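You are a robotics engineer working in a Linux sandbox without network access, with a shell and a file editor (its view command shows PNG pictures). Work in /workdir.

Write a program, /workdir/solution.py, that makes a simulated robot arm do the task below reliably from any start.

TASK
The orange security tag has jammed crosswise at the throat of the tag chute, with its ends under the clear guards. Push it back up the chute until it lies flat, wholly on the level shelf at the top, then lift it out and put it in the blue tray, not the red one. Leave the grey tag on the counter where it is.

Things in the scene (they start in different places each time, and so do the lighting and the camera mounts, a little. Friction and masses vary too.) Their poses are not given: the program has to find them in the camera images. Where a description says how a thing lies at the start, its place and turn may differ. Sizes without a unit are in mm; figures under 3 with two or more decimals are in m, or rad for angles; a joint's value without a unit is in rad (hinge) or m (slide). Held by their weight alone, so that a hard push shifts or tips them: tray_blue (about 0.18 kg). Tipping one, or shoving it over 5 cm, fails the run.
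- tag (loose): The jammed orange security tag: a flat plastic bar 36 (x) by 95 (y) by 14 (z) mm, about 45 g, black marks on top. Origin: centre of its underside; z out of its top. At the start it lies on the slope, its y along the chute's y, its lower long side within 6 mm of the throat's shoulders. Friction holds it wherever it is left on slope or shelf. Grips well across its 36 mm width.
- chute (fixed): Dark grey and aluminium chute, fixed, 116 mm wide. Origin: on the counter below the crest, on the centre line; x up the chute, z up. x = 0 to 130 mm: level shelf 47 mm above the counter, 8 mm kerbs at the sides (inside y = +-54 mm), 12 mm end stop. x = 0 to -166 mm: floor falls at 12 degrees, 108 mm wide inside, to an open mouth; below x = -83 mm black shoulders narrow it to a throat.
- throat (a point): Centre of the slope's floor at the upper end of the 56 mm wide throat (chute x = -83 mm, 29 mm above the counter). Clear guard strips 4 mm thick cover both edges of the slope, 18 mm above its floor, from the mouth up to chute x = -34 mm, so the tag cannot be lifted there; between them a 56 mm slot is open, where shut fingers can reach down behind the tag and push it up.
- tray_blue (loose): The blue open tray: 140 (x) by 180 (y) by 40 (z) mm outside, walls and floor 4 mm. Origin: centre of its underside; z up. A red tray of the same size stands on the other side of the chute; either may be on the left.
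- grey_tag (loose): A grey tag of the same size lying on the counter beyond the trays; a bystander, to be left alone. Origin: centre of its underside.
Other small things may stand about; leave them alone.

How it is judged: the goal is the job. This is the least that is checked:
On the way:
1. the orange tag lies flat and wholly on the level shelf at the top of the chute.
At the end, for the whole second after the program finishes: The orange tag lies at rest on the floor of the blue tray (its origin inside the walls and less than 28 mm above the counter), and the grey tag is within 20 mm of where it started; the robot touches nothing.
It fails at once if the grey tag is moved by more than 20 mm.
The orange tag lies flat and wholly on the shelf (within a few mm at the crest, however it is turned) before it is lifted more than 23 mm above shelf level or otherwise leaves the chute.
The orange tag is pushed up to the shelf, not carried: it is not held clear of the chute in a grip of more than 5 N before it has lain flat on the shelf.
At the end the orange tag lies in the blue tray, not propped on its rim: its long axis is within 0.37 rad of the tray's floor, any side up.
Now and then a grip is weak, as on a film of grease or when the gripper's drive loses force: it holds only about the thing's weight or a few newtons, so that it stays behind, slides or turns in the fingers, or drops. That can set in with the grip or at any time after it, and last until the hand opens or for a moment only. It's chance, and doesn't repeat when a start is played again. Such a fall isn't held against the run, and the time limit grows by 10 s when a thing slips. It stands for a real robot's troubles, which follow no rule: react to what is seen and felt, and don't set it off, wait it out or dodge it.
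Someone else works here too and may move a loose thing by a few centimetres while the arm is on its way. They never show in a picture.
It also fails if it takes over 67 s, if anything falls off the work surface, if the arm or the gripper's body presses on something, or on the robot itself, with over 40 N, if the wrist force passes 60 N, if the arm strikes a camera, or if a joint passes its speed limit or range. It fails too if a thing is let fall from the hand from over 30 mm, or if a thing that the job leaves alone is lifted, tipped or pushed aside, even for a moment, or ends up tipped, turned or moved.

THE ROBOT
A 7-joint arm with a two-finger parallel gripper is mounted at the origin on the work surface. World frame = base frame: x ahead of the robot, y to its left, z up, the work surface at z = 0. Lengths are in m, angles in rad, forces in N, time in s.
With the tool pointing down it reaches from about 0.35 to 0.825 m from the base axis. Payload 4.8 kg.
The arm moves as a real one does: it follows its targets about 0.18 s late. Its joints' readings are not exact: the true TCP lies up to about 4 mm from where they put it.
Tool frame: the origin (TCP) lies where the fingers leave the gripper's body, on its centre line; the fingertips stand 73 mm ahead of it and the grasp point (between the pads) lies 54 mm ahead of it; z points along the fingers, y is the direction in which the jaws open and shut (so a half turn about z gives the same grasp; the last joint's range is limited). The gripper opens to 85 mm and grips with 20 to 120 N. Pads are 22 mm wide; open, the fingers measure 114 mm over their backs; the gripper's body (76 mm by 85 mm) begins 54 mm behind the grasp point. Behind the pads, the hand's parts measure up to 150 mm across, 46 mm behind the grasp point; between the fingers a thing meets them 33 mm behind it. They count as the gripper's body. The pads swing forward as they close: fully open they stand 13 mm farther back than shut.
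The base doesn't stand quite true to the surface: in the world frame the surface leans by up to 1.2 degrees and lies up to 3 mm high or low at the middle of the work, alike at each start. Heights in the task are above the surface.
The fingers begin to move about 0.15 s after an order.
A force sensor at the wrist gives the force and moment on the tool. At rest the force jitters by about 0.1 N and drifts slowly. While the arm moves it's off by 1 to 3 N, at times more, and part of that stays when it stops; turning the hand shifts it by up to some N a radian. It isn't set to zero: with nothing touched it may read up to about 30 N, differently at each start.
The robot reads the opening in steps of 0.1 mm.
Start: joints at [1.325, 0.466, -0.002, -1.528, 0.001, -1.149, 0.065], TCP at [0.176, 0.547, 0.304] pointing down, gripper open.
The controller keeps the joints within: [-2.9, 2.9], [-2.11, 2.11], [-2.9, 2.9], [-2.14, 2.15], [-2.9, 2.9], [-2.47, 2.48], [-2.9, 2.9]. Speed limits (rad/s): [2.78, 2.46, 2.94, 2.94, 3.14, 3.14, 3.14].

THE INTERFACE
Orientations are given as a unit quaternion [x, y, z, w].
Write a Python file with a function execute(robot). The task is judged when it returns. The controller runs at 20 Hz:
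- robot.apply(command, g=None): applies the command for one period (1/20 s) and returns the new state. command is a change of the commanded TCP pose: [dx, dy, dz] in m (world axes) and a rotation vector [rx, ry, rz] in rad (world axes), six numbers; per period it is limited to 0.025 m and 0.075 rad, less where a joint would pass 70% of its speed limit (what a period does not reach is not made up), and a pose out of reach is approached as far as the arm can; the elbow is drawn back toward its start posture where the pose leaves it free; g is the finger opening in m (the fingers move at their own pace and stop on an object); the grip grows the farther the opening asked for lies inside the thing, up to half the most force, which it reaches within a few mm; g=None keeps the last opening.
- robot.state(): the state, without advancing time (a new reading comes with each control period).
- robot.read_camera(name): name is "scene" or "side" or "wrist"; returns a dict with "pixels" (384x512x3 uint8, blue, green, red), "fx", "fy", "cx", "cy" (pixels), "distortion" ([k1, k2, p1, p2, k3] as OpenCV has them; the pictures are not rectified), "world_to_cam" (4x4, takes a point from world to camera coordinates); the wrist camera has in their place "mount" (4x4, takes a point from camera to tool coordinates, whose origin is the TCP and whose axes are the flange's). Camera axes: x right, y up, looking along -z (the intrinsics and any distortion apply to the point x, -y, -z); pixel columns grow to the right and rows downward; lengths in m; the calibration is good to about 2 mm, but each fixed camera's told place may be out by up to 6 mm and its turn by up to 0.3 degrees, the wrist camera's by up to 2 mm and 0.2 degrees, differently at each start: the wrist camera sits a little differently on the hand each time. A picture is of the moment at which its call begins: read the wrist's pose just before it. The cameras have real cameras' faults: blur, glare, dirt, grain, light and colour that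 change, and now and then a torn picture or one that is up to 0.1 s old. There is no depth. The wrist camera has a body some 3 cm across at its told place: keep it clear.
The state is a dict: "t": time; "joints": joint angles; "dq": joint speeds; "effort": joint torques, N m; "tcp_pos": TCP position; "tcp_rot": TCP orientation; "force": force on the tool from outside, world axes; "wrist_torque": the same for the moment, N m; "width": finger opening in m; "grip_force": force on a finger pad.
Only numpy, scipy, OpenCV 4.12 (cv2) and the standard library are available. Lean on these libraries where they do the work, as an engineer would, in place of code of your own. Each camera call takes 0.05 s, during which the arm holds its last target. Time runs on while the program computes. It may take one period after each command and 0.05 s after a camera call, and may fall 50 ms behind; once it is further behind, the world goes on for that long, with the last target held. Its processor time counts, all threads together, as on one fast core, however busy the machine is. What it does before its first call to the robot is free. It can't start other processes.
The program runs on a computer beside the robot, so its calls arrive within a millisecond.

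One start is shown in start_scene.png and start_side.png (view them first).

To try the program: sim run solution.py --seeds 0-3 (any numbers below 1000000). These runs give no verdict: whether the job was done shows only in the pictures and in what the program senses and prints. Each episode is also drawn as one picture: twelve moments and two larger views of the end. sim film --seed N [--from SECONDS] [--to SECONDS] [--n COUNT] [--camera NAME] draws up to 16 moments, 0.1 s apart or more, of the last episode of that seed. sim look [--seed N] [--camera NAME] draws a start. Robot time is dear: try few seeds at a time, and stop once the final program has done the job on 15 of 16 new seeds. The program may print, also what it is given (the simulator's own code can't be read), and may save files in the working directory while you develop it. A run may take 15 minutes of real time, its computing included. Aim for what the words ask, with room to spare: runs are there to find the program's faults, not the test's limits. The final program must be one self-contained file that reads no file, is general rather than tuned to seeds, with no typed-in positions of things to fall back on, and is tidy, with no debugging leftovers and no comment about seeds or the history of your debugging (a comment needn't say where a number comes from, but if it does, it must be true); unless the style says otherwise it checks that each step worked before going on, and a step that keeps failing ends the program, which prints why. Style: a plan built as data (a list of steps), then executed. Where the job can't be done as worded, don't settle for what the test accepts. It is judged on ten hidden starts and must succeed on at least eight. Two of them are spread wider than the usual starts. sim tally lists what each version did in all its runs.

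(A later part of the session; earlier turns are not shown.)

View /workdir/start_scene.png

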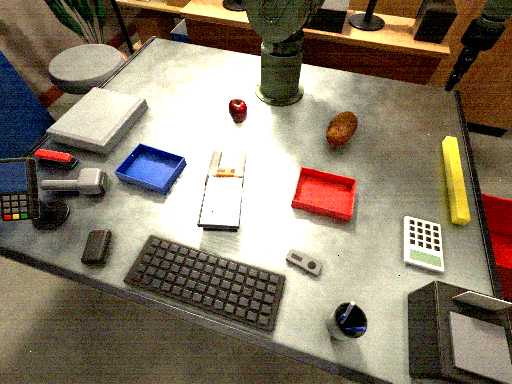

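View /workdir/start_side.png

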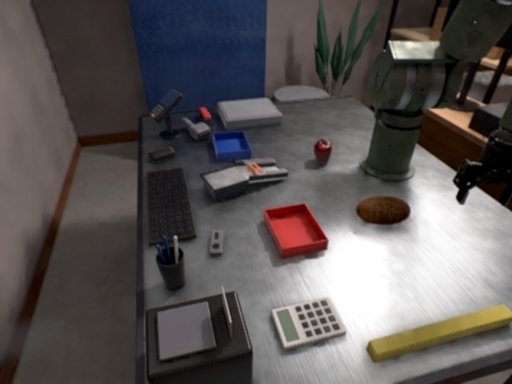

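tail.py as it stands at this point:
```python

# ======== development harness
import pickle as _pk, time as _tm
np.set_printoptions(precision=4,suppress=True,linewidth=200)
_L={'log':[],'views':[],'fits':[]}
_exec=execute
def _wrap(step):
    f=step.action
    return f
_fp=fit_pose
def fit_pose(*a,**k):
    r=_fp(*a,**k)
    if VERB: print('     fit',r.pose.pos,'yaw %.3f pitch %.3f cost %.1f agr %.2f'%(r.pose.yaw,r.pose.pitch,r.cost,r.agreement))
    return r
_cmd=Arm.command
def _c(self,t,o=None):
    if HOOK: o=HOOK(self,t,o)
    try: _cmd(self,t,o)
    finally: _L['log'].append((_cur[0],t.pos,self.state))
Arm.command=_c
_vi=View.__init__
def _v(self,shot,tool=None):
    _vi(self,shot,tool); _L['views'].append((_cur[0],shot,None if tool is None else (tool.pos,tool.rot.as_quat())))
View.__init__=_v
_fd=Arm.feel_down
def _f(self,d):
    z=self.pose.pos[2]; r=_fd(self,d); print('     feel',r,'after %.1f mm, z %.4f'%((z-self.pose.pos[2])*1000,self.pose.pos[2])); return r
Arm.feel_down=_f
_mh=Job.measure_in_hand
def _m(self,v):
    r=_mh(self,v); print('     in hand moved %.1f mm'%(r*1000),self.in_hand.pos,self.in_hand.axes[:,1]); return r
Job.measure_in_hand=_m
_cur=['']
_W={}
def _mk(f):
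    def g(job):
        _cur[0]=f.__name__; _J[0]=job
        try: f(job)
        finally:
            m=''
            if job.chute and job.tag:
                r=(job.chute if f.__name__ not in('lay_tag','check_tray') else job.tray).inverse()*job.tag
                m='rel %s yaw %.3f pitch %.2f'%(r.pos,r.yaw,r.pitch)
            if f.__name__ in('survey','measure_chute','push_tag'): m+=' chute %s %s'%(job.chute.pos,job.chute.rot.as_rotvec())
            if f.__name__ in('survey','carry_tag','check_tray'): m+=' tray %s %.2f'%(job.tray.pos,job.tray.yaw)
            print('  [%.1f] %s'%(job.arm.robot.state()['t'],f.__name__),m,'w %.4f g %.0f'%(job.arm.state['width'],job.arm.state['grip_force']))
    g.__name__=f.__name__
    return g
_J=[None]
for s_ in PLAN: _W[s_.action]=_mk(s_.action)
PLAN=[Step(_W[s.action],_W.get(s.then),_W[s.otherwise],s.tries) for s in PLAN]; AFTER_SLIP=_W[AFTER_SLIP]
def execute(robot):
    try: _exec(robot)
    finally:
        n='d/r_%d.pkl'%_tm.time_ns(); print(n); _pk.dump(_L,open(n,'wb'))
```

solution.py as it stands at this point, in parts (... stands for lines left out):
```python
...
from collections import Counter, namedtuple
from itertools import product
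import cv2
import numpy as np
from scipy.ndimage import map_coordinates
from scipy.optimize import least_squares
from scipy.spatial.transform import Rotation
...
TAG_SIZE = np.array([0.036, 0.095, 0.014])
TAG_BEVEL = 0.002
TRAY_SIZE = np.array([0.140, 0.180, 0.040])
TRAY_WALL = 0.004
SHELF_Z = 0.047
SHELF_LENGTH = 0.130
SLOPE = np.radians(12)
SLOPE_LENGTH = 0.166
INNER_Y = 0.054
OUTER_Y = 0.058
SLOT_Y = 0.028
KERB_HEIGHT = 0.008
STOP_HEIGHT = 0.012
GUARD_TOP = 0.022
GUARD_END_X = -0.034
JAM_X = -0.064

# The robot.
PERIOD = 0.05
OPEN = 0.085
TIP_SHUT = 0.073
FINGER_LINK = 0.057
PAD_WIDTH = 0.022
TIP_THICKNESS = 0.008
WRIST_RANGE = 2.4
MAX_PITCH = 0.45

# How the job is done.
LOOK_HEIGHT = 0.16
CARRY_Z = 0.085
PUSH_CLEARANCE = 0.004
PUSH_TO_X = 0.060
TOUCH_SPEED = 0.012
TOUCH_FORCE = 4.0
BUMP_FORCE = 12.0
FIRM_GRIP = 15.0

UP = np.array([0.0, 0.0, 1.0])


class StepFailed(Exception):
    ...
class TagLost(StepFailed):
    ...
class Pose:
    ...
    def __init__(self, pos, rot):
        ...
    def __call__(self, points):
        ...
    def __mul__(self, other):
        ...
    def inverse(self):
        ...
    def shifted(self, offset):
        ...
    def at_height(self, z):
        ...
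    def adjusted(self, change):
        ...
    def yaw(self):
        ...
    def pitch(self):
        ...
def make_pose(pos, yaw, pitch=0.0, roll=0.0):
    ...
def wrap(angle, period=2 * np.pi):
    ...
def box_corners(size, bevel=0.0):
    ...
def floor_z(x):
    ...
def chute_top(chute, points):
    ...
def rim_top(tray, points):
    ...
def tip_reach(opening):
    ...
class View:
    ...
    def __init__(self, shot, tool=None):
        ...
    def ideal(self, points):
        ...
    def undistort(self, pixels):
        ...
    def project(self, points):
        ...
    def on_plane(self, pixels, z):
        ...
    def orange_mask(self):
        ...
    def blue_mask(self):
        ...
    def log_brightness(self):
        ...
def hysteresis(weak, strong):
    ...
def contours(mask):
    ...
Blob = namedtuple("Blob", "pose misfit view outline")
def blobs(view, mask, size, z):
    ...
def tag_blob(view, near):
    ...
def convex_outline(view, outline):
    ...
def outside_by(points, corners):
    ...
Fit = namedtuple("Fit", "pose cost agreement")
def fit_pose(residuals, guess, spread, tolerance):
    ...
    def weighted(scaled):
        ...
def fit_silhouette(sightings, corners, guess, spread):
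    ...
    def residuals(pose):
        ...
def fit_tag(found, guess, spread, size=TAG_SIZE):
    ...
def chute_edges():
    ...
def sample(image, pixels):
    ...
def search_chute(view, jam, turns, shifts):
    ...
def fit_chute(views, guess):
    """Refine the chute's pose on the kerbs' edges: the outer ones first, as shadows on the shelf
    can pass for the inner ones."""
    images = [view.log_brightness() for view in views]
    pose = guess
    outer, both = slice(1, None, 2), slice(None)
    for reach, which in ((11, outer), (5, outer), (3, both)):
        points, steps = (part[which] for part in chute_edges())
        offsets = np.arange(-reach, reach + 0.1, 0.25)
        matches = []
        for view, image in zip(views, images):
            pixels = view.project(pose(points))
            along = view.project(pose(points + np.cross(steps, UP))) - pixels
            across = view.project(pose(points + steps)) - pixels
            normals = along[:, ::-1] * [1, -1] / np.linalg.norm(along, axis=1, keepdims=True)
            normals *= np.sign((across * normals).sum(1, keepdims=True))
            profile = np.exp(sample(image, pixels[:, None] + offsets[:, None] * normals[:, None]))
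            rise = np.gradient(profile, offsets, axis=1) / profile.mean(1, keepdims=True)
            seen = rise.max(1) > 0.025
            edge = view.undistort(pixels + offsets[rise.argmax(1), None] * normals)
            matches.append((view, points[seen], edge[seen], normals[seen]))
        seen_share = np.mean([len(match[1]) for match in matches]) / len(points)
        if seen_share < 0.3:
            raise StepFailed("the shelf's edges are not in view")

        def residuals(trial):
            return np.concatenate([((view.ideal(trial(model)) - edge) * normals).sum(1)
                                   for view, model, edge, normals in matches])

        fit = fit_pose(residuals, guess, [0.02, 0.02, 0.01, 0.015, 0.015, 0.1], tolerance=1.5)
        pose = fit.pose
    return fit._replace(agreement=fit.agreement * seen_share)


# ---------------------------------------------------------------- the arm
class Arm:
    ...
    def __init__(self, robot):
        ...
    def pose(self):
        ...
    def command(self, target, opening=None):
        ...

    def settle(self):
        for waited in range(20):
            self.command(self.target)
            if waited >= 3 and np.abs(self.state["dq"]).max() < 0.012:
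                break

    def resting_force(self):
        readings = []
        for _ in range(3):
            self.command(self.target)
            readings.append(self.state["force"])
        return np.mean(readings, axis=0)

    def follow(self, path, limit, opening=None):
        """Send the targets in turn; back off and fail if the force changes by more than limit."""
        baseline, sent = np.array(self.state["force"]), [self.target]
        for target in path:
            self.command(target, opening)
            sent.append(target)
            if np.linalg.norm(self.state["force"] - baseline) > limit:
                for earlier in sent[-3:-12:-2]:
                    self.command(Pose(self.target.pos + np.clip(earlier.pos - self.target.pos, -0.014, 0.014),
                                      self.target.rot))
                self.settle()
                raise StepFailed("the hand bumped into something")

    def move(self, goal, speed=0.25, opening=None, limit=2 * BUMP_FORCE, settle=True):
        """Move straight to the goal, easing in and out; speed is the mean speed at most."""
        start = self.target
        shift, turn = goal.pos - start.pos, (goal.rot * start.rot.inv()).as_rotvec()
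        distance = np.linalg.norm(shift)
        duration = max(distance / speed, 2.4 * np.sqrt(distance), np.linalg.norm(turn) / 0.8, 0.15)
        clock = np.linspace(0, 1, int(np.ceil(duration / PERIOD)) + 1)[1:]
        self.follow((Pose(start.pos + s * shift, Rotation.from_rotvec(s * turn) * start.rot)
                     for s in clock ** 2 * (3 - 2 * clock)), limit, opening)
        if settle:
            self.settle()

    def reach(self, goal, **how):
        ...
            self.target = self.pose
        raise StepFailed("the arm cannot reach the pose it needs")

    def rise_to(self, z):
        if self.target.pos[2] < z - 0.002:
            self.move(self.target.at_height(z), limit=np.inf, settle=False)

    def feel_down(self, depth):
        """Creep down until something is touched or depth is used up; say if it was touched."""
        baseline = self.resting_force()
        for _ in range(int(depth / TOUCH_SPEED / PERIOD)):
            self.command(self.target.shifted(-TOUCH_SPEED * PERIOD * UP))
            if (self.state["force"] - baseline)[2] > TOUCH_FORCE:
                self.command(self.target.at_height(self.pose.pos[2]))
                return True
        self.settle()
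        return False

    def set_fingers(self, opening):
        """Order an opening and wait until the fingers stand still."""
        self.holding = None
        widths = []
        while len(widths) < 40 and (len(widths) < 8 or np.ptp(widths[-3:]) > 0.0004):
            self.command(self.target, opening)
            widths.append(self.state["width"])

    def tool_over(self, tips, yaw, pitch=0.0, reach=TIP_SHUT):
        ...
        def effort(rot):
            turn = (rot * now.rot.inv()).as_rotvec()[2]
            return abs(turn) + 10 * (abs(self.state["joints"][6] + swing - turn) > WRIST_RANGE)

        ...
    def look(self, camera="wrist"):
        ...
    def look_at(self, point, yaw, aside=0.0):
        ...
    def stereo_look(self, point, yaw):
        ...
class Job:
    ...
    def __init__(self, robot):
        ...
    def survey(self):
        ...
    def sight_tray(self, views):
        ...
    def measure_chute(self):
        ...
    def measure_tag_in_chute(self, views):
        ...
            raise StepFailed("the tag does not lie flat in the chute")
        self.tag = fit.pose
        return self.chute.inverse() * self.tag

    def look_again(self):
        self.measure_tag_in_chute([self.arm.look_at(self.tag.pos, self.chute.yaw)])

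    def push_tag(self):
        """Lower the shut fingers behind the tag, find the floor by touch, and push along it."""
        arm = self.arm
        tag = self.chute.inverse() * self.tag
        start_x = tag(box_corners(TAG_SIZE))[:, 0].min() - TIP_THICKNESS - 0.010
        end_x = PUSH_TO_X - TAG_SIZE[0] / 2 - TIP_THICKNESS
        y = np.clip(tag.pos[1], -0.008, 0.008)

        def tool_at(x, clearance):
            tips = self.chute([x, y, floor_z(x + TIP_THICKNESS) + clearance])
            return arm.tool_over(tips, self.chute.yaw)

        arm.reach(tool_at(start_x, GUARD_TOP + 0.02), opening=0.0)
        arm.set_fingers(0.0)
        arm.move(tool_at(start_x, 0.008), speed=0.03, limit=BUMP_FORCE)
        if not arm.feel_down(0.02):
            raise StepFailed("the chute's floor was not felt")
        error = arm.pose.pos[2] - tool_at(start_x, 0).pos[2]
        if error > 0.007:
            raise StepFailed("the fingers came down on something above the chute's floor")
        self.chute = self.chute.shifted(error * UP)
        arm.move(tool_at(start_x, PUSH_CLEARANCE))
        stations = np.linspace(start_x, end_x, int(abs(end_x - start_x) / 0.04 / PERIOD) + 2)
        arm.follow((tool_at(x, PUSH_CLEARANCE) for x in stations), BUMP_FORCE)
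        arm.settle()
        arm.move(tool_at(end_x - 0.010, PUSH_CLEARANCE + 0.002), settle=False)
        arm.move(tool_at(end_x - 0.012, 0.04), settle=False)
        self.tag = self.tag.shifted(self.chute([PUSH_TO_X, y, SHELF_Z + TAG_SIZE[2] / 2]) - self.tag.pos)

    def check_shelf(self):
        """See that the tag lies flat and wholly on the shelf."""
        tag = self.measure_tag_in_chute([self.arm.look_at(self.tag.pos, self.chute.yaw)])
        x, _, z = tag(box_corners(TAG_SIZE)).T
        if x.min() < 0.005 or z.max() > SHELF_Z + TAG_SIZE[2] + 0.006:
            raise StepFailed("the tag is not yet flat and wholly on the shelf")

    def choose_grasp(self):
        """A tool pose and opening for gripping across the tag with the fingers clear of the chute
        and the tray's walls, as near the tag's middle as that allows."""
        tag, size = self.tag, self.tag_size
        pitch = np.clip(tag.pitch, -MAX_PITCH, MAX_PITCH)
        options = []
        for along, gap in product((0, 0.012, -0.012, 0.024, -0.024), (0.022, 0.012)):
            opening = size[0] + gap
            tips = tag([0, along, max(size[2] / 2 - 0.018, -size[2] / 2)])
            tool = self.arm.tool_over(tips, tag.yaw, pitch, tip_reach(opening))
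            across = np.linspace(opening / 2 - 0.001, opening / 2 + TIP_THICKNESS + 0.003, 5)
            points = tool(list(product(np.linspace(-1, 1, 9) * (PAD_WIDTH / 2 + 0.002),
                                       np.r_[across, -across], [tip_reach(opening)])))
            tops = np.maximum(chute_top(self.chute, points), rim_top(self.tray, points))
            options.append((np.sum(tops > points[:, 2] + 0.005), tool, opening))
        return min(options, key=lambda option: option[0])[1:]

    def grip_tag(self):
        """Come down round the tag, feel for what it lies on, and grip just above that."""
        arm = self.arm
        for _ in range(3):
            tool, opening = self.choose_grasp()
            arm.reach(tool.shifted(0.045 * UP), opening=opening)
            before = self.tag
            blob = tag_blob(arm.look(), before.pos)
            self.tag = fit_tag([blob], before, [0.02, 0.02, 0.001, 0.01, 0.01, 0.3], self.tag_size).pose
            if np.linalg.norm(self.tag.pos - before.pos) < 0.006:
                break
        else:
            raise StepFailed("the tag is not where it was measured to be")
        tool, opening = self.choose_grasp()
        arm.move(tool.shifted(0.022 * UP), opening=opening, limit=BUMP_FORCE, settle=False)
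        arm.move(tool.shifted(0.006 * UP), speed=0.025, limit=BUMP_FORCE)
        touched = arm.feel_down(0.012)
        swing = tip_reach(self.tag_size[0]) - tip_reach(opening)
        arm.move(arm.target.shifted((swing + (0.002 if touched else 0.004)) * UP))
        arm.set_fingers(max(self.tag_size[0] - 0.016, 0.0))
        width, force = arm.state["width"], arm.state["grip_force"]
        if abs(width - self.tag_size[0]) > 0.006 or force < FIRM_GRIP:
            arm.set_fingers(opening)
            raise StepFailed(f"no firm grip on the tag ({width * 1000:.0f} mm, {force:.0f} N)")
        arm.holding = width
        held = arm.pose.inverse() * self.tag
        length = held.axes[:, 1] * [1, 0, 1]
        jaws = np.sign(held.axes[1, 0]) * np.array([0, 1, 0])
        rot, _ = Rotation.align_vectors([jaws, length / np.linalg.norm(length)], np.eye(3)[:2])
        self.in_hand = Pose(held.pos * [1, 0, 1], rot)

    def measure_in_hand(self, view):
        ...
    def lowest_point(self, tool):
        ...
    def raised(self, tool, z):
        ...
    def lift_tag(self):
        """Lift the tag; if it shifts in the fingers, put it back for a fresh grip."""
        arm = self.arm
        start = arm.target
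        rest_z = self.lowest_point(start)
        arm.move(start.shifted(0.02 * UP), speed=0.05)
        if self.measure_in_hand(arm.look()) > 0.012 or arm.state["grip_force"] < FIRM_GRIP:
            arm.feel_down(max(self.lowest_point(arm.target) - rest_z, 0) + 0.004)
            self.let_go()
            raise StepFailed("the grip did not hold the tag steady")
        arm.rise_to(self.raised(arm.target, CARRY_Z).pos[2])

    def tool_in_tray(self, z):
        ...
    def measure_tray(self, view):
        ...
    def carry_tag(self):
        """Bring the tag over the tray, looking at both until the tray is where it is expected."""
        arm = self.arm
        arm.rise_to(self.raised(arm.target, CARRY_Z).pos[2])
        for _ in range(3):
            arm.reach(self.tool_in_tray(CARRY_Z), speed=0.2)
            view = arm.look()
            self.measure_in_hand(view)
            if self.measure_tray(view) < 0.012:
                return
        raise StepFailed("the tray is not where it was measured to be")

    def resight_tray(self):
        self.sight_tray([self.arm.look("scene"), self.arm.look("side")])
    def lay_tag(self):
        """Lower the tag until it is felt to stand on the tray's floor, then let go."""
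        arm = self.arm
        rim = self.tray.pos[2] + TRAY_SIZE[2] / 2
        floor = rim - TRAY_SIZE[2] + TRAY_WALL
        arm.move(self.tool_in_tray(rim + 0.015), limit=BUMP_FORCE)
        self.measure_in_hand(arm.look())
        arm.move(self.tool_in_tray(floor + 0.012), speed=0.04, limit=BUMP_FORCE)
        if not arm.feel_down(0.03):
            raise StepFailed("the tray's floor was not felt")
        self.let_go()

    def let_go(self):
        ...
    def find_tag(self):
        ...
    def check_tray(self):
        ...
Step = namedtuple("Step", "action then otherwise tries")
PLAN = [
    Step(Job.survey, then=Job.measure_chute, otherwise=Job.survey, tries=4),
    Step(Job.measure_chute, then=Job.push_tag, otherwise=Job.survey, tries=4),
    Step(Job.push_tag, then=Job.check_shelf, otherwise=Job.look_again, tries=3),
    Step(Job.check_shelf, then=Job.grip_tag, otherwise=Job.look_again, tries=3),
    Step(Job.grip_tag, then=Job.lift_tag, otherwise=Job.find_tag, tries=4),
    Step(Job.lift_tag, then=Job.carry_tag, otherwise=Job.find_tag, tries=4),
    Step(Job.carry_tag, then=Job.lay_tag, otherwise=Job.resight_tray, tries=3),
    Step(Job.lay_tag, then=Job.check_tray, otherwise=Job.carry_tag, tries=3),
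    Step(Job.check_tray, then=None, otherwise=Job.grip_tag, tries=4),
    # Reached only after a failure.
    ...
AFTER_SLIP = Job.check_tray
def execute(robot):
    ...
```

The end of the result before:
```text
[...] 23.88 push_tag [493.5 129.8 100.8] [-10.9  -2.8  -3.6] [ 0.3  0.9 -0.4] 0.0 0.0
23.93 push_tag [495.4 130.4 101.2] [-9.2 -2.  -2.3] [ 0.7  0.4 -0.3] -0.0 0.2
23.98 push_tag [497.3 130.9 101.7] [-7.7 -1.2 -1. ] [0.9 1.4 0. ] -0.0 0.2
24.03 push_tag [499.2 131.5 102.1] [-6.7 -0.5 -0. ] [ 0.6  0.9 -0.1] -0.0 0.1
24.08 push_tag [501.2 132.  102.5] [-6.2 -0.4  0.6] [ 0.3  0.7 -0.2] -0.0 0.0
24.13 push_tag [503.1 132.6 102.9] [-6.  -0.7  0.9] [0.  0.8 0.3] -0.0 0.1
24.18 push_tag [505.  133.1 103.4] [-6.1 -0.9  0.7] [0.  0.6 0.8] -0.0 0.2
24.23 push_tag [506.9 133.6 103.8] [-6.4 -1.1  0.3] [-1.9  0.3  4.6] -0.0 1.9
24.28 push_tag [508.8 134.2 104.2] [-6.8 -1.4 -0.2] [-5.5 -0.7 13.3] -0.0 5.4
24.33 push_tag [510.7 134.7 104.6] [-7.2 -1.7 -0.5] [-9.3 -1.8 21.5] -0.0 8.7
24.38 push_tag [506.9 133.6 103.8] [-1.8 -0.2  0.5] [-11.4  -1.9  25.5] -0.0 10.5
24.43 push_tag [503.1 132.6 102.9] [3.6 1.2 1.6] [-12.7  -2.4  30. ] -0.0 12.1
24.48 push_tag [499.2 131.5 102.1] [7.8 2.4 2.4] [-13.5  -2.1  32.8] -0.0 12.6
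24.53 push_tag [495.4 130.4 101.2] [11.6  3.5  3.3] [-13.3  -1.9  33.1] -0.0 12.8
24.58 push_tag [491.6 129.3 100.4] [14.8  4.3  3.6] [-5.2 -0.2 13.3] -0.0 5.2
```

```bash
cd /workdir; cat > t4.py <<'E'
from solution import *
import pickle,glob
D=[pickle.load(open(f,'rb')) for f in sorted(glob.glob('d/q_*'))]
out=[]
for i,k,y0 in ((5,2,0),(0,2,0),(0,1,0.045)):
    s,c=D[i]['views'][k]; v=View(c,Pose([0,0,0],Rotation.identity()))
    Y,Z=np.meshgrid(np.arange(-.03,.03,.0001)+y0,np.arange(0.02,.085,.0001))
    p=v.project(np.stack([Y*0+.011,Y,Z],-1)).astype(np.float32)
    im=cv2.remap(c['pixels'],p[...,0],p[...,1],cv2.INTER_CUBIC); im=(255*(im/255.)**.5).astype(np.uint8)
    for g in range(0,650,50): im[g,::6]=(0,0,255)
    for g in range(0,600,50): im[::6,g]=(0,0,255)
    out.append(im)
L=pickle.load(open('d/r_1799214491778726103.pkl','rb'))
v=[x for x in L['views'] if x[0]=='look_again'][0][1]['pixels']
b=cv2.resize(v[30:280,:450],None,fx=4,fy=4,interpolation=cv2.INTER_CUBIC)
cv2.imwrite('d/m.png',np.vstack([np.hstack(out)[:,:1800],b]))
E
python3 t4.py
```

View /workdir/d/m.png

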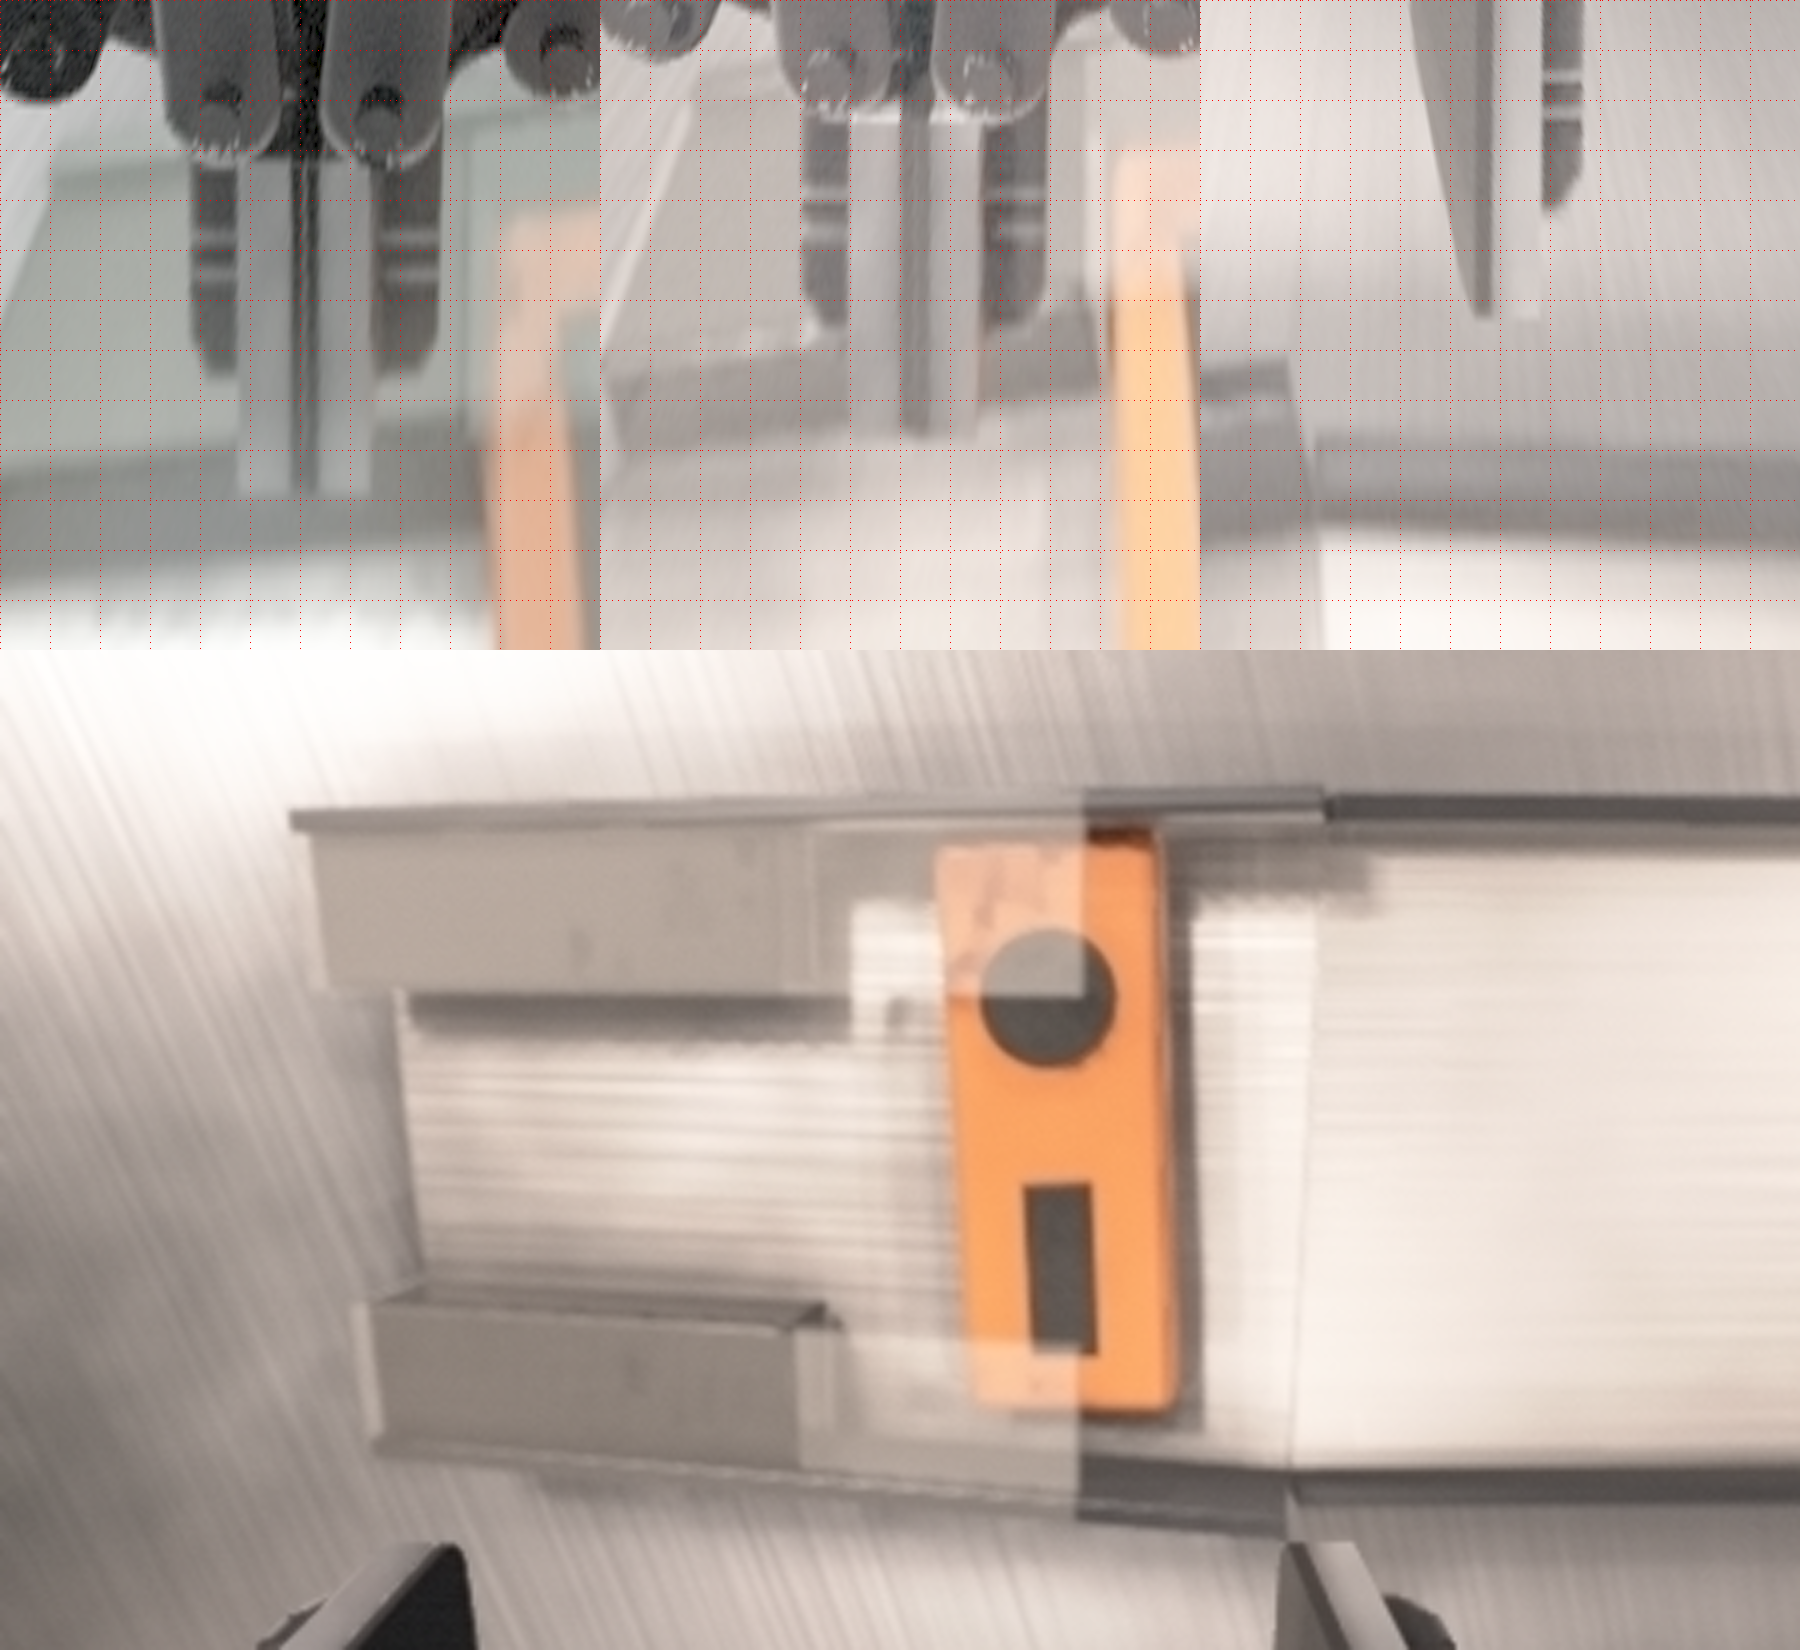

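```bash
cd /workdir; python3 - <<'E'
s=open('solution.py').read()
def rep(a,b):
    global s
    assert s.count(a)==1,a
    s=s.replace(a,b)
rep("TIP_THICKNESS = 0.008","FINGER_THICKNESS = 0.0145")
rep("PUSH_CLEARANCE = 0.004\n","PUSH_OPENING = 0.006\nPUSH_CLEARANCE = 0.0055\nPUSH_SPEED = 0.04\n")
rep("TOUCH_SPEED = 0.012\nTOUCH_FORCE = 4.0","CREEP_SPEED = 0.010\nTOUCH_SPEED = 0.005\nTOUCH_FORCE = 2.5")
rep("0.01, 0.015, 0.015, 0.1]","0.01, 0.006, 0.006, 0.1]")
rep('''            if waited >= 3 and np.abs(self.state["dq"]).max() < 0.012:
''','''            if (waited >= 3 and np.abs(self.state["dq"]).max() < 0.012
                    and np.linalg.norm(self.pose.pos - self.target.pos) < 0.002):
''')
a=s.index("    def resting_force"); b=s.index("    def move(")
s=s[:a]+'''    def follow(self, path, limit, opening=None):
        """Send the targets in turn; back off and fail if the force changes by more than limit."""
        baseline = np.array(self.state["force"])
        for target in path:
            self.command(target, opening)
            push = self.state["force"] - baseline
            if np.linalg.norm(push) > limit:
                away = self.pose.pos + 0.005 * push / np.linalg.norm(push) - self.target.pos
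                for _ in range(2):
                    self.command(self.target.shifted(np.clip(away / 2, -0.014, 0.014)))
                self.settle()
                raise StepFailed("the hand bumped into something")

'''+s[b:]
a=s.index("    def feel_down"); b=s.index("    def set_fingers")
s=s[:a]+'''    def feel_down(self, expected_z, doubt, lift):
        """Creep down for a contact expected within `doubt` of the TCP height expected_z.

        Returns the TCP's height at the contact, and ends `lift` above it; None if there is none.
        The arm is stiff, so only a slow approach keeps the touch light."""
        baseline = self.state["force"][2]
        while self.pose.pos[2] > expected_z - doubt and self.target.pos[2] > expected_z - doubt - 0.005:
            speed = CREEP_SPEED if self.target.pos[2] > expected_z + doubt else TOUCH_SPEED
            self.command(self.target.shifted(-speed * PERIOD * UP))
            push = self.state["force"][2] - baseline
            if push > TOUCH_FORCE:
                z = self.pose.pos[2]
                self.command(self.target.at_height(z + lift))
                self.settle()
                return z
            baseline += 0.05 * push
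        self.settle()
        return None

'''+s[b:]
rep('''            return abs(turn) + 10 * (abs(self.state["joints"][6] + swing - turn) > WRIST_RANGE)
''','''            wrist = abs(self.state["joints"][6] + swing - turn)
            return abs(turn) + 0.2 * wrist + 10 * (wrist > WRIST_RANGE)
''')
rep("np.linalg.norm(turn) / 0.8","np.linalg.norm(turn) / 0.9")
a=s.index("    def push_tag"); b=s.index("    def check_shelf")
s=s[:a]+'''    def push_tag(self):
        """Lower the fingers behind the tag, find the floor by touch, and push along it.

        The fingers push with their flat edges: their backs have a step that would ride onto the
        tag. They stand a little apart, which keeps the tag from turning."""
        arm = self.arm
        tag = self.chute.inverse() * self.tag
        start_x = tag(box_corners(TAG_SIZE))[:, 0].min() - 0.009
        end_x = PUSH_TO_X - TAG_SIZE[0] / 2
        y = np.clip(tag.pos[1], -0.004, 0.004)

        def tool_at(x, clearance):
            """The tool pose with the fingers' leading edge at x, that far above the floor."""
            tips = self.chute([x - PAD_WIDTH / 2, y, floor_z(x) + clearance])
            return arm.tool_over(tips, self.chute.yaw + np.pi / 2)

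        arm.reach(tool_at(start_x, GUARD_TOP + 0.025), opening=PUSH_OPENING)
        arm.set_fingers(PUSH_OPENING)
        arm.move(tool_at(start_x, 0.011), speed=0.04, limit=BUMP_FORCE)
        expected_z = tool_at(start_x, 0).pos[2]
        felt_z = arm.feel_down(expected_z, 0.008, lift=PUSH_CLEARANCE)
        if felt_z is None or felt_z > expected_z + 0.008:
            raise StepFailed("the chute's floor was not felt where it was seen")
        self.chute = self.chute.shifted((felt_z - expected_z) * UP)
        stations = np.linspace(start_x, end_x, int(abs(end_x - start_x) / PUSH_SPEED / PERIOD) + 2)
        arm.follow((tool_at(x, PUSH_CLEARANCE) for x in stations), BUMP_FORCE)
        arm.settle()
        arm.move(tool_at(end_x - 0.010, PUSH_CLEARANCE + 0.003), settle=False)
        self.tag = Pose(self.chute([PUSH_TO_X, y, SHELF_Z + TAG_SIZE[2] / 2]), self.tag.rot)

'''+s[b:]
rep("opening / 2 + TIP_THICKNESS + 0.003, 5)","opening / 2 + FINGER_THICKNESS, 6)")
rep('''        arm.move(tool.shifted(0.022 * UP), opening=opening, limit=BUMP_FORCE, settle=False)
        arm.move(tool.shifted(0.006 * UP), speed=0.025, limit=BUMP_FORCE)
        touched = arm.feel_down(0.012)
        swing = tip_reach(self.tag_size[0]) - tip_reach(opening)
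        arm.move(arm.target.shifted((swing + (0.002 if touched else 0.004)) * UP))
''','''        arm.move(tool.shifted(0.019 * UP), opening=opening, limit=BUMP_FORCE)
        swing = tip_reach(self.tag_size[0]) - tip_reach(opening)
        felt_z = arm.feel_down(tool.pos[2], 0.005, lift=swing + 0.002)
        if felt_z is None:
            arm.move(tool.shifted(swing * UP))
        elif felt_z > tool.pos[2] + 0.009:
            raise StepFailed("a finger came down on something beside the tag")
''')
rep('''            arm.feel_down(max(self.lowest_point(arm.target) - rest_z, 0) + 0.004)
''','''            arm.feel_down(arm.target.pos[2] - self.lowest_point(arm.target) + rest_z, 0.006, lift=0.001)
''')
rep('''        self.measure_in_hand(arm.look())
        arm.move(self.tool_in_tray(floor + 0.012), speed=0.04, limit=BUMP_FORCE)
        if not arm.feel_down(0.03):
            raise StepFailed("the tray's floor was not felt")
''','''        view = arm.look()
        self.measure_in_hand(view)
        if self.measure_tray(view) > 0.012:
            raise StepFailed("the tray has moved")
        arm.move(self.tool_in_tray(floor + 0.014), speed=0.04, limit=BUMP_FORCE)
        if arm.feel_down(self.tool_in_tray(floor).pos[2], 0.011, lift=0.002) is None:
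            raise StepFailed("the tray's floor was not felt")
''')
open('solution.py','w').write(s)
t=open('tail.py').read()
a=t.index("def _f(self,d)"); b=t.index("Arm.feel_down=_f")
t=t[:a]+'''def _f(self,z,*a,**k):
    r=_fd(self,z,*a,**k); print('     feel',r,None if r is None else 'err %.1f mm'%((r-z)*1000)); return r
'''+t[b:]
open('tail.py','w').write(t)
E
(cat solution.py; echo "VERB=True;HOOK=None"; cat tail.py) > dev.py; sim run dev.py --seeds 0-1
```

```text
seed 0: ran (62.93 s, 0.28 s of it while the program computed)
  peaks (forces smoothed over 0.04 s; joint_speed as a share of its limit): {'wrist_N': 18.32, 'joint_speed': 0.39}
  printed:
         fit [ 0.4271 -0.2671  0.0211] yaw -0.198 pitch -0.000 cost 16.5 agr 0.91
         fit [ 0.4425 -0.2436  0.0206] yaw -0.141 pitch -0.000 cost 39.9 agr 0.46
      [0.4] survey rel [-0.064   0.      0.0404] yaw -0.000 pitch 0.00 chute [0.5936 0.0142 0.    ] [ 0.      0.     -0.2608] tray [ 0.4271 -0.2671  0.0211] -0.20 w 0.0854 g 0
         fit [ 0.5995  0.0174 -0.0039] yaw -0.280 pitch -0.001 cost 13.4 agr 0.92
         fit [ 0.5993  0.0174 -0.0039] yaw -0.278 pitch -0.001 cost 13.8 agr 0.92
         fit [ 0.599   0.0175 -0.0033] yaw -0.277 pitch -0.001 cost 24.9 agr 0.94
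         fit [0.5388 0.0369 0.0372] yaw -0.268 pitch -0.002 cost 75.5 agr 0.70
      [6.3] measure_chute rel [-0.0633  0.0021  0.0403] yaw 0.009 pitch -0.00 chute [ 0.599   0.0175 -0.0033] [-0.001   0.0026 -0.2769] w 0.0850 g 0
         feel 0.09599992342771715 err -1.4 mm
      [18.5] push_tag rel [0.06   0.0021 0.054 ] yaw 0.009 pitch -0.00 chute [ 0.599   0.0175 -0.0047] [-0.001   0.0026 -0.2769] w 0.0060 g 0
         fit [0.659  0.006  0.0502] yaw -0.277 pitch -0.003 cost 21.6 agr 0.91
      [21.9] check_shelf rel [0.0608 0.0052 0.0551] yaw 0.000 pitch -0.00 w 0.0850 g 0
         fit [0.6594 0.0057 0.0514] yaw -0.278 pitch -0.006 cost 12.8 agr 1.00
         feel 0.11142223862301065 err -0.7 mm
      [29.0] grip_tag rel [0.0612 0.0051 0.0563] yaw -0.001 pitch -0.00 w 0.0343 g 60
         fit [0.66   0.005  0.0707] yaw -0.281 pitch -0.005 cost 14.6 agr 0.97
         fit [0.6599 0.005  0.0704] yaw -0.280 pitch -0.015 cost 26.9 agr 0.97
         fit [0.66   0.0051 0.0711] yaw -0.281 pitch 0.004 cost 26.8 agr 0.96
         in hand moved 1.2 mm [-0.0008  0.001   0.0671] [1.     0.0025 0.0002]
         feel 0.1150390606130432 err -1.9 mm
      [34.9] lift_tag rel [0.0625 0.0044 0.0528] yaw -0.004 pitch -0.00 w 0.0520 g 0
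    34.9 s, lift_tag: the grip did not hold the tag steady
         fit [0.6604 0.0055 0.0531] yaw -0.276 pitch -0.042 cost 16.0 agr 1.00
         fit [0.6604 0.0055 0.053 ] yaw -0.275 pitch -0.051 cost 22.8 agr 1.00
         fit [0.6604 0.0054 0.0531] yaw -0.276 pitch -0.034 cost 25.0 agr 1.00
         fit [0.6606 0.0046 0.0862] yaw -0.277 pitch 0.042 cost 503.9 agr 0.47
         fit [0.6636 0.0162 0.0792] yaw -0.265 pitch -0.379 cost 555.0 agr 0.25
         fit [0.6606 0.0046 0.086 ] yaw -0.277 pitch 0.054 cost 510.6 agr 0.48
      [38.7] find_tag rel [0.0622 0.0051 0.058 ] yaw 0.001 pitch -0.04 w 0.0850 g 0
         fit [0.6611 0.0059 0.0528] yaw -0.277 pitch -0.040 cost 3.4 agr 1.00
         feel 0.11130332218838393 err -2.1 mm
      [45.3] grip_tag rel [0.0628 0.0057 0.0577] yaw 0.000 pitch -0.04 w 0.0343 g 59
         fit [0.6619 0.0056 0.0715] yaw -0.280 pitch -0.004 cost 13.4 agr 0.97
         fit [0.6619 0.0055 0.0713] yaw -0.279 pitch -0.011 cost 27.7 agr 0.97
         fit [0.6619 0.0056 0.0716] yaw -0.280 pitch 0.002 cost 23.7 agr 0.97
         in hand moved 3.5 mm [-0.0007  0.0009  0.0667] [ 0.9994  0.0042 -0.0348]
      [47.2] lift_tag rel [0.0628 0.0057 0.0577] yaw 0.000 pitch -0.04 w 0.0343 g 60
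         fit [ 0.4261 -0.2698  0.0907] yaw -0.203 pitch -0.020 cost 13.1 agr 0.95
         fit [ 0.426  -0.2698  0.0904] yaw -0.203 pitch -0.031 cost 25.5 agr 0.94
         fit [ 0.426  -0.2699  0.0906] yaw -0.203 pitch -0.015 cost 25.0 agr 0.95
         in hand moved 4.8 mm [-0.0033  0.0005  0.0697] [ 0.9999  0.0031 -0.0134]
         fit [ 0.4365 -0.2676  0.0182] yaw -0.183 pitch -0.003 cost 16.2 agr 0.96
      [49.7] carry_tag rel [0.0628 0.0057 0.0577] yaw 0.000 pitch -0.04 tray [ 0.4365 -0.2676  0.0182] -0.18 w 0.0343 g 60
         fit [ 0.4369 -0.2672  0.0607] yaw -0.180 pitch 0.075 cost 8.3 agr 0.97
         fit [ 0.4386 -0.2578  0.0562] yaw -0.180 pitch -0.393 cost 16.7 agr 0.84
         fit [ 0.437  -0.2674  0.0615] yaw -0.180 pitch 0.104 cost 16.5 agr 0.95
         in hand moved 3.8 mm [-0.0038  0.0004  0.0694] [ 0.9963 -0.0022 -0.0856]
         fit [ 0.4362 -0.2674  0.0174] yaw -0.187 pitch -0.002 cost 15.2 agr 0.93
         feel 0.08194583361910437 err 4.0 mm
      [56.0] lay_tag rel [-0.001   0.0007 -0.0022] yaw 0.002 pitch 0.00 w 0.0520 g 0
         fit [ 0.4348 -0.2657  0.0083] yaw -0.192 pitch 0.004 cost 37.1 agr 0.88
         fit [ 0.4348 -0.2657  0.008 ] yaw -0.193 pitch -0.013 cost 45.1 agr 0.87
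         fit [ 0.4348 -0.2658  0.0085] yaw -0.192 pitch 0.031 cost 44.7 agr 0.90
         fit [ 0.4354 -0.2661  0.0496] yaw -0.193 pitch 0.032 cost 321.2 agr 0.48
         fit [ 0.4383 -0.252   0.0444] yaw -0.195 pitch -0.335 cost 344.4 agr 0.31
         fit [ 0.4354 -0.2662  0.0494] yaw -0.193 pitch 0.050 cost 328.2 agr 0.48
         fit [ 0.4357 -0.2684  0.0188] yaw -0.187 pitch -0.003 cost 3.2 agr 1.00
      [61.6] check_tray rel [-0.0014  0.0025 -0.0105] yaw -0.005 pitch 0.01 tray [ 0.4357 -0.2684  0.0188] -0.19 w 0.0850 g 0
    61.6 s: the orange tag lies in the blue tray.
    d/r_1799214693338422450.pkl
seed 1: ran (64.14 s, 0.44 s of it while the program computed)
  peaks (forces smoothed over 0.04 s; joint_speed as a share of its limit): {'wrist_N': 17.07, 'joint_speed': 0.39}
  printed:
         fit [0.5259 0.3712 0.0172] yaw -0.009 pitch -0.000 cost 35.7 agr 0.88
         fit [0.5225 0.3824 0.0193] yaw -0.015 pitch -0.000 cost 8.9 agr 1.00
      [0.4] survey rel [-0.064   0.      0.0404] yaw -0.000 pitch 0.00 chute [0.5844 0.1526 0.    ] [0.     0.     0.2886] tray [0.5259 0.3712 0.0172] -0.01 w 0.0854 g 0
         fit [ 0.5796  0.1551 -0.0121] yaw 0.280 pitch -0.000 cost 27.7 agr 0.80
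         fit [ 0.5796  0.1552 -0.012 ] yaw 0.278 pitch 0.000 cost 19.5 agr 0.84
         fit [ 0.5777  0.1539 -0.0083] yaw 0.280 pitch -0.001 cost 35.7 agr 0.81
         fit [0.5143 0.135  0.0327] yaw 0.270 pitch -0.002 cost 93.0 agr 0.65
      [5.1] measure_chute rel [-0.0662 -0.0006  0.041 ] yaw -0.011 pitch -0.00 chute [ 0.5777  0.1539 -0.0083] [-0.0013 -0.0008  0.2805] w 0.0850 g 0
         feel 0.09384373005384596 err 2.3 mm
      [17.0] push_tag rel [ 0.06   -0.0006  0.054 ] yaw -0.011 pitch -0.00 chute [ 0.5777  0.1539 -0.006 ] [-0.0013 -0.0008  0.2805] w 0.0060 g 0
         fit [0.6345 0.1721 0.0495] yaw 0.280 pitch -0.004 cost 46.6 agr 0.88
      [20.4] check_shelf rel [0.0596 0.0017 0.0554] yaw -0.000 pitch -0.00 w 0.0850 g 0
         fit [0.6347 0.1726 0.0504] yaw 0.279 pitch -0.005 cost 14.7 agr 0.99
         feel 0.10890178507723632 err -2.2 mm
      [27.8] grip_tag rel [0.0599 0.0021 0.0563] yaw -0.001 pitch -0.00 w 0.0343 g 60
         fit [0.6339 0.1719 0.0685] yaw 0.278 pitch 0.009 cost 8.8 agr 0.96
         fit [0.6339 0.1719 0.0683] yaw 0.278 pitch 0.002 cost 21.9 agr 0.97
         fit [0.6339 0.1719 0.0686] yaw 0.277 pitch 0.016 cost 20.2 agr 0.95
         in hand moved 2.2 mm [-0.0007 -0.001   0.067 ] [ 0.9999  0.0013 -0.0134]
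      [29.7] lift_tag rel [0.0599 0.0021 0.0563] yaw -0.001 pitch -0.00 w 0.0343 g 60
         fit [0.5256 0.3688 0.0873] yaw -0.010 pitch -0.069 cost 19.6 agr 0.98
         fit [0.5255 0.3688 0.0868] yaw -0.009 pitch -0.088 cost 30.6 agr 0.98
         fit [0.5255 0.3686 0.087 ] yaw -0.009 pitch -0.066 cost 31.7 agr 0.98
         in hand moved 9.3 mm [-0.0042 -0.002   0.0722] [0.9983 0.0005 0.0575]
         fit [0.518  0.3751 0.0077] yaw 0.023 pitch -0.001 cost 16.8 agr 0.86
      [32.0] carry_tag rel [0.0599 0.0021 0.0563] yaw -0.001 pitch -0.00 tray [0.518  0.3751 0.0077] 0.02 w 0.0343 g 60
         fit [0.5182 0.375  0.0481] yaw 0.027 pitch 0.022 cost 14.7 agr 0.95
         fit [0.5181 0.375  0.0475] yaw 0.028 pitch -0.014 cost 27.3 agr 0.89
         fit [0.5182 0.3751 0.0488] yaw 0.027 pitch 0.050 cost 25.2 agr 0.88
         in hand moved 3.4 mm [-0.0046 -0.0022  0.0746] [ 0.9994 -0.0031  0.0357]
         fit [0.5182 0.3754 0.0077] yaw 0.027 pitch -0.000 cost 22.1 agr 0.88
         feel 0.07135395819150636 err -2.0 mm
      [39.3] lay_tag rel [-0.0004 -0.0004 -0.0093] yaw 0.003 pitch 0.00 w 0.0520 g 0
         fit [ 0.5192  0.3754 -0.0085] yaw 0.025 pitch 0.038 cost 117.1 agr 0.66
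         fit [ 0.5192  0.3756 -0.0087] yaw 0.025 pitch 0.004 cost 125.6 agr 0.66
         fit [ 0.5192  0.3753 -0.0083] yaw 0.025 pitch 0.060 cost 123.9 agr 0.67
         fit [0.5199 0.3757 0.0373] yaw 0.025 pitch 0.012 cost 535.3 agr 0.49
         fit [0.5195 0.3911 0.0322] yaw 0.031 pitch -0.325 cost 570.3 agr 0.36
         fit [0.5228 0.3773 0.0216] yaw 0.112 pitch 0.711 cost 566.2 agr 0.42
      [43.0] check_tray rel [-0.0003 -0.0004  0.0393] yaw 0.003 pitch 0.00 tray [0.5182 0.3754 0.0077] 0.03 w 0.0850 g 0
    43.0 s, check_tray: the orange patch does not match the tag's shape
         fit [0.5177 0.38   0.0463] yaw 0.031 pitch -0.000 cost 212.8 agr 0.51
         feel None None
      [51.1] grip_tag rel [0.0049 0.2338 0.0526] yaw -0.249 pitch 0.00 w 0.0580 g 0
    51.1 s, grip_tag: no firm grip on the tag (20 mm, 0 N)
         fit [ 0.5192  0.3756 -0.0079] yaw 0.025 pitch 0.037 cost 118.1 agr 0.67
         fit [ 0.5192  0.3758 -0.0081] yaw 0.025 pitch 0.004 cost 126.5 agr 0.67
         fit [ 0.5192  0.3754 -0.0077] yaw 0.024 pitch 0.059 cost 124.8 agr 0.67
         fit [0.52   0.3759 0.0377] yaw 0.025 pitch 0.014 cost 532.9 agr 0.49
         fit [0.5196 0.3913 0.0326] yaw 0.031 pitch -0.323 cost 566.2 agr 0.37
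         fit [0.5203 0.3774 0.0224] yaw 0.034 pitch 0.710 cost 569.9 agr 0.33
      [55.3] find_tag rel [0.0049 0.2338 0.0533] yaw -0.249 pitch 0.00 w 0.0850 g 0
    55.3 s, find_tag: the orange patch does not match the tag's shape
         fit [ 0.5192  0.3755 -0.0081] yaw 0.026 pitch 0.039 cost 119.8 agr 0.66
         fit [ 0.5192  0.3757 -0.0083] yaw 0.026 pitch 0.009 cost 128.4 agr 0.66
         fit [ 0.5192  0.3753 -0.0079] yaw 0.026 pitch 0.062 cost 126.5 agr 0.66
         fit [0.5199 0.3758 0.0372] yaw 0.025 pitch 0.021 cost 537.8 agr 0.49
         fit [0.5193 0.3911 0.0322] yaw 0.037 pitch -0.321 cost 571.6 agr 0.36
         fit [0.5201 0.3773 0.022 ] yaw 0.029 pitch 0.708 cost 574.2 agr 0.33
      [59.1] find_tag rel [0.0049 0.2338 0.0533] yaw -0.249 pitch 0.00 w 0.0850 g 0
    59.1 s, find_tag: the orange patch does not match the tag's shape
         fit [ 0.5192  0.3755 -0.0085] yaw 0.025 pitch 0.029 cost 118.2 agr 0.68
         fit [ 0.5193  0.3757 -0.0086] yaw 0.025 pitch -0.006 cost 126.4 agr 0.69
         fit [ 0.5192  0.3753 -0.0083] yaw 0.025 pitch 0.055 cost 125.2 agr 0.68
         fit [0.5199 0.3757 0.037 ] yaw 0.026 pitch 0.019 cost 538.0 agr 0.49
         fit [0.5194 0.3911 0.0321] yaw 0.035 pitch -0.323 cost 570.3 agr 0.38
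         fit [0.5229 0.3774 0.0216] yaw 0.117 pitch 0.705 cost 568.2 agr 0.42
      [62.8] find_tag rel [0.0049 0.2338 0.0533] yaw -0.249 pitch 0.00 w 0.0850 g 0
    62.8 s, find_tag: the orange patch does not match the tag's shape
    Stopped: find_tag failed 3 times.
    d/r_1799214695087425991.pkl
seed 0 drawn, picture: /workdir/pics/film_11_0.png
seed 1 drawn, picture: /workdir/pics/film_11_1.png
2 run
```

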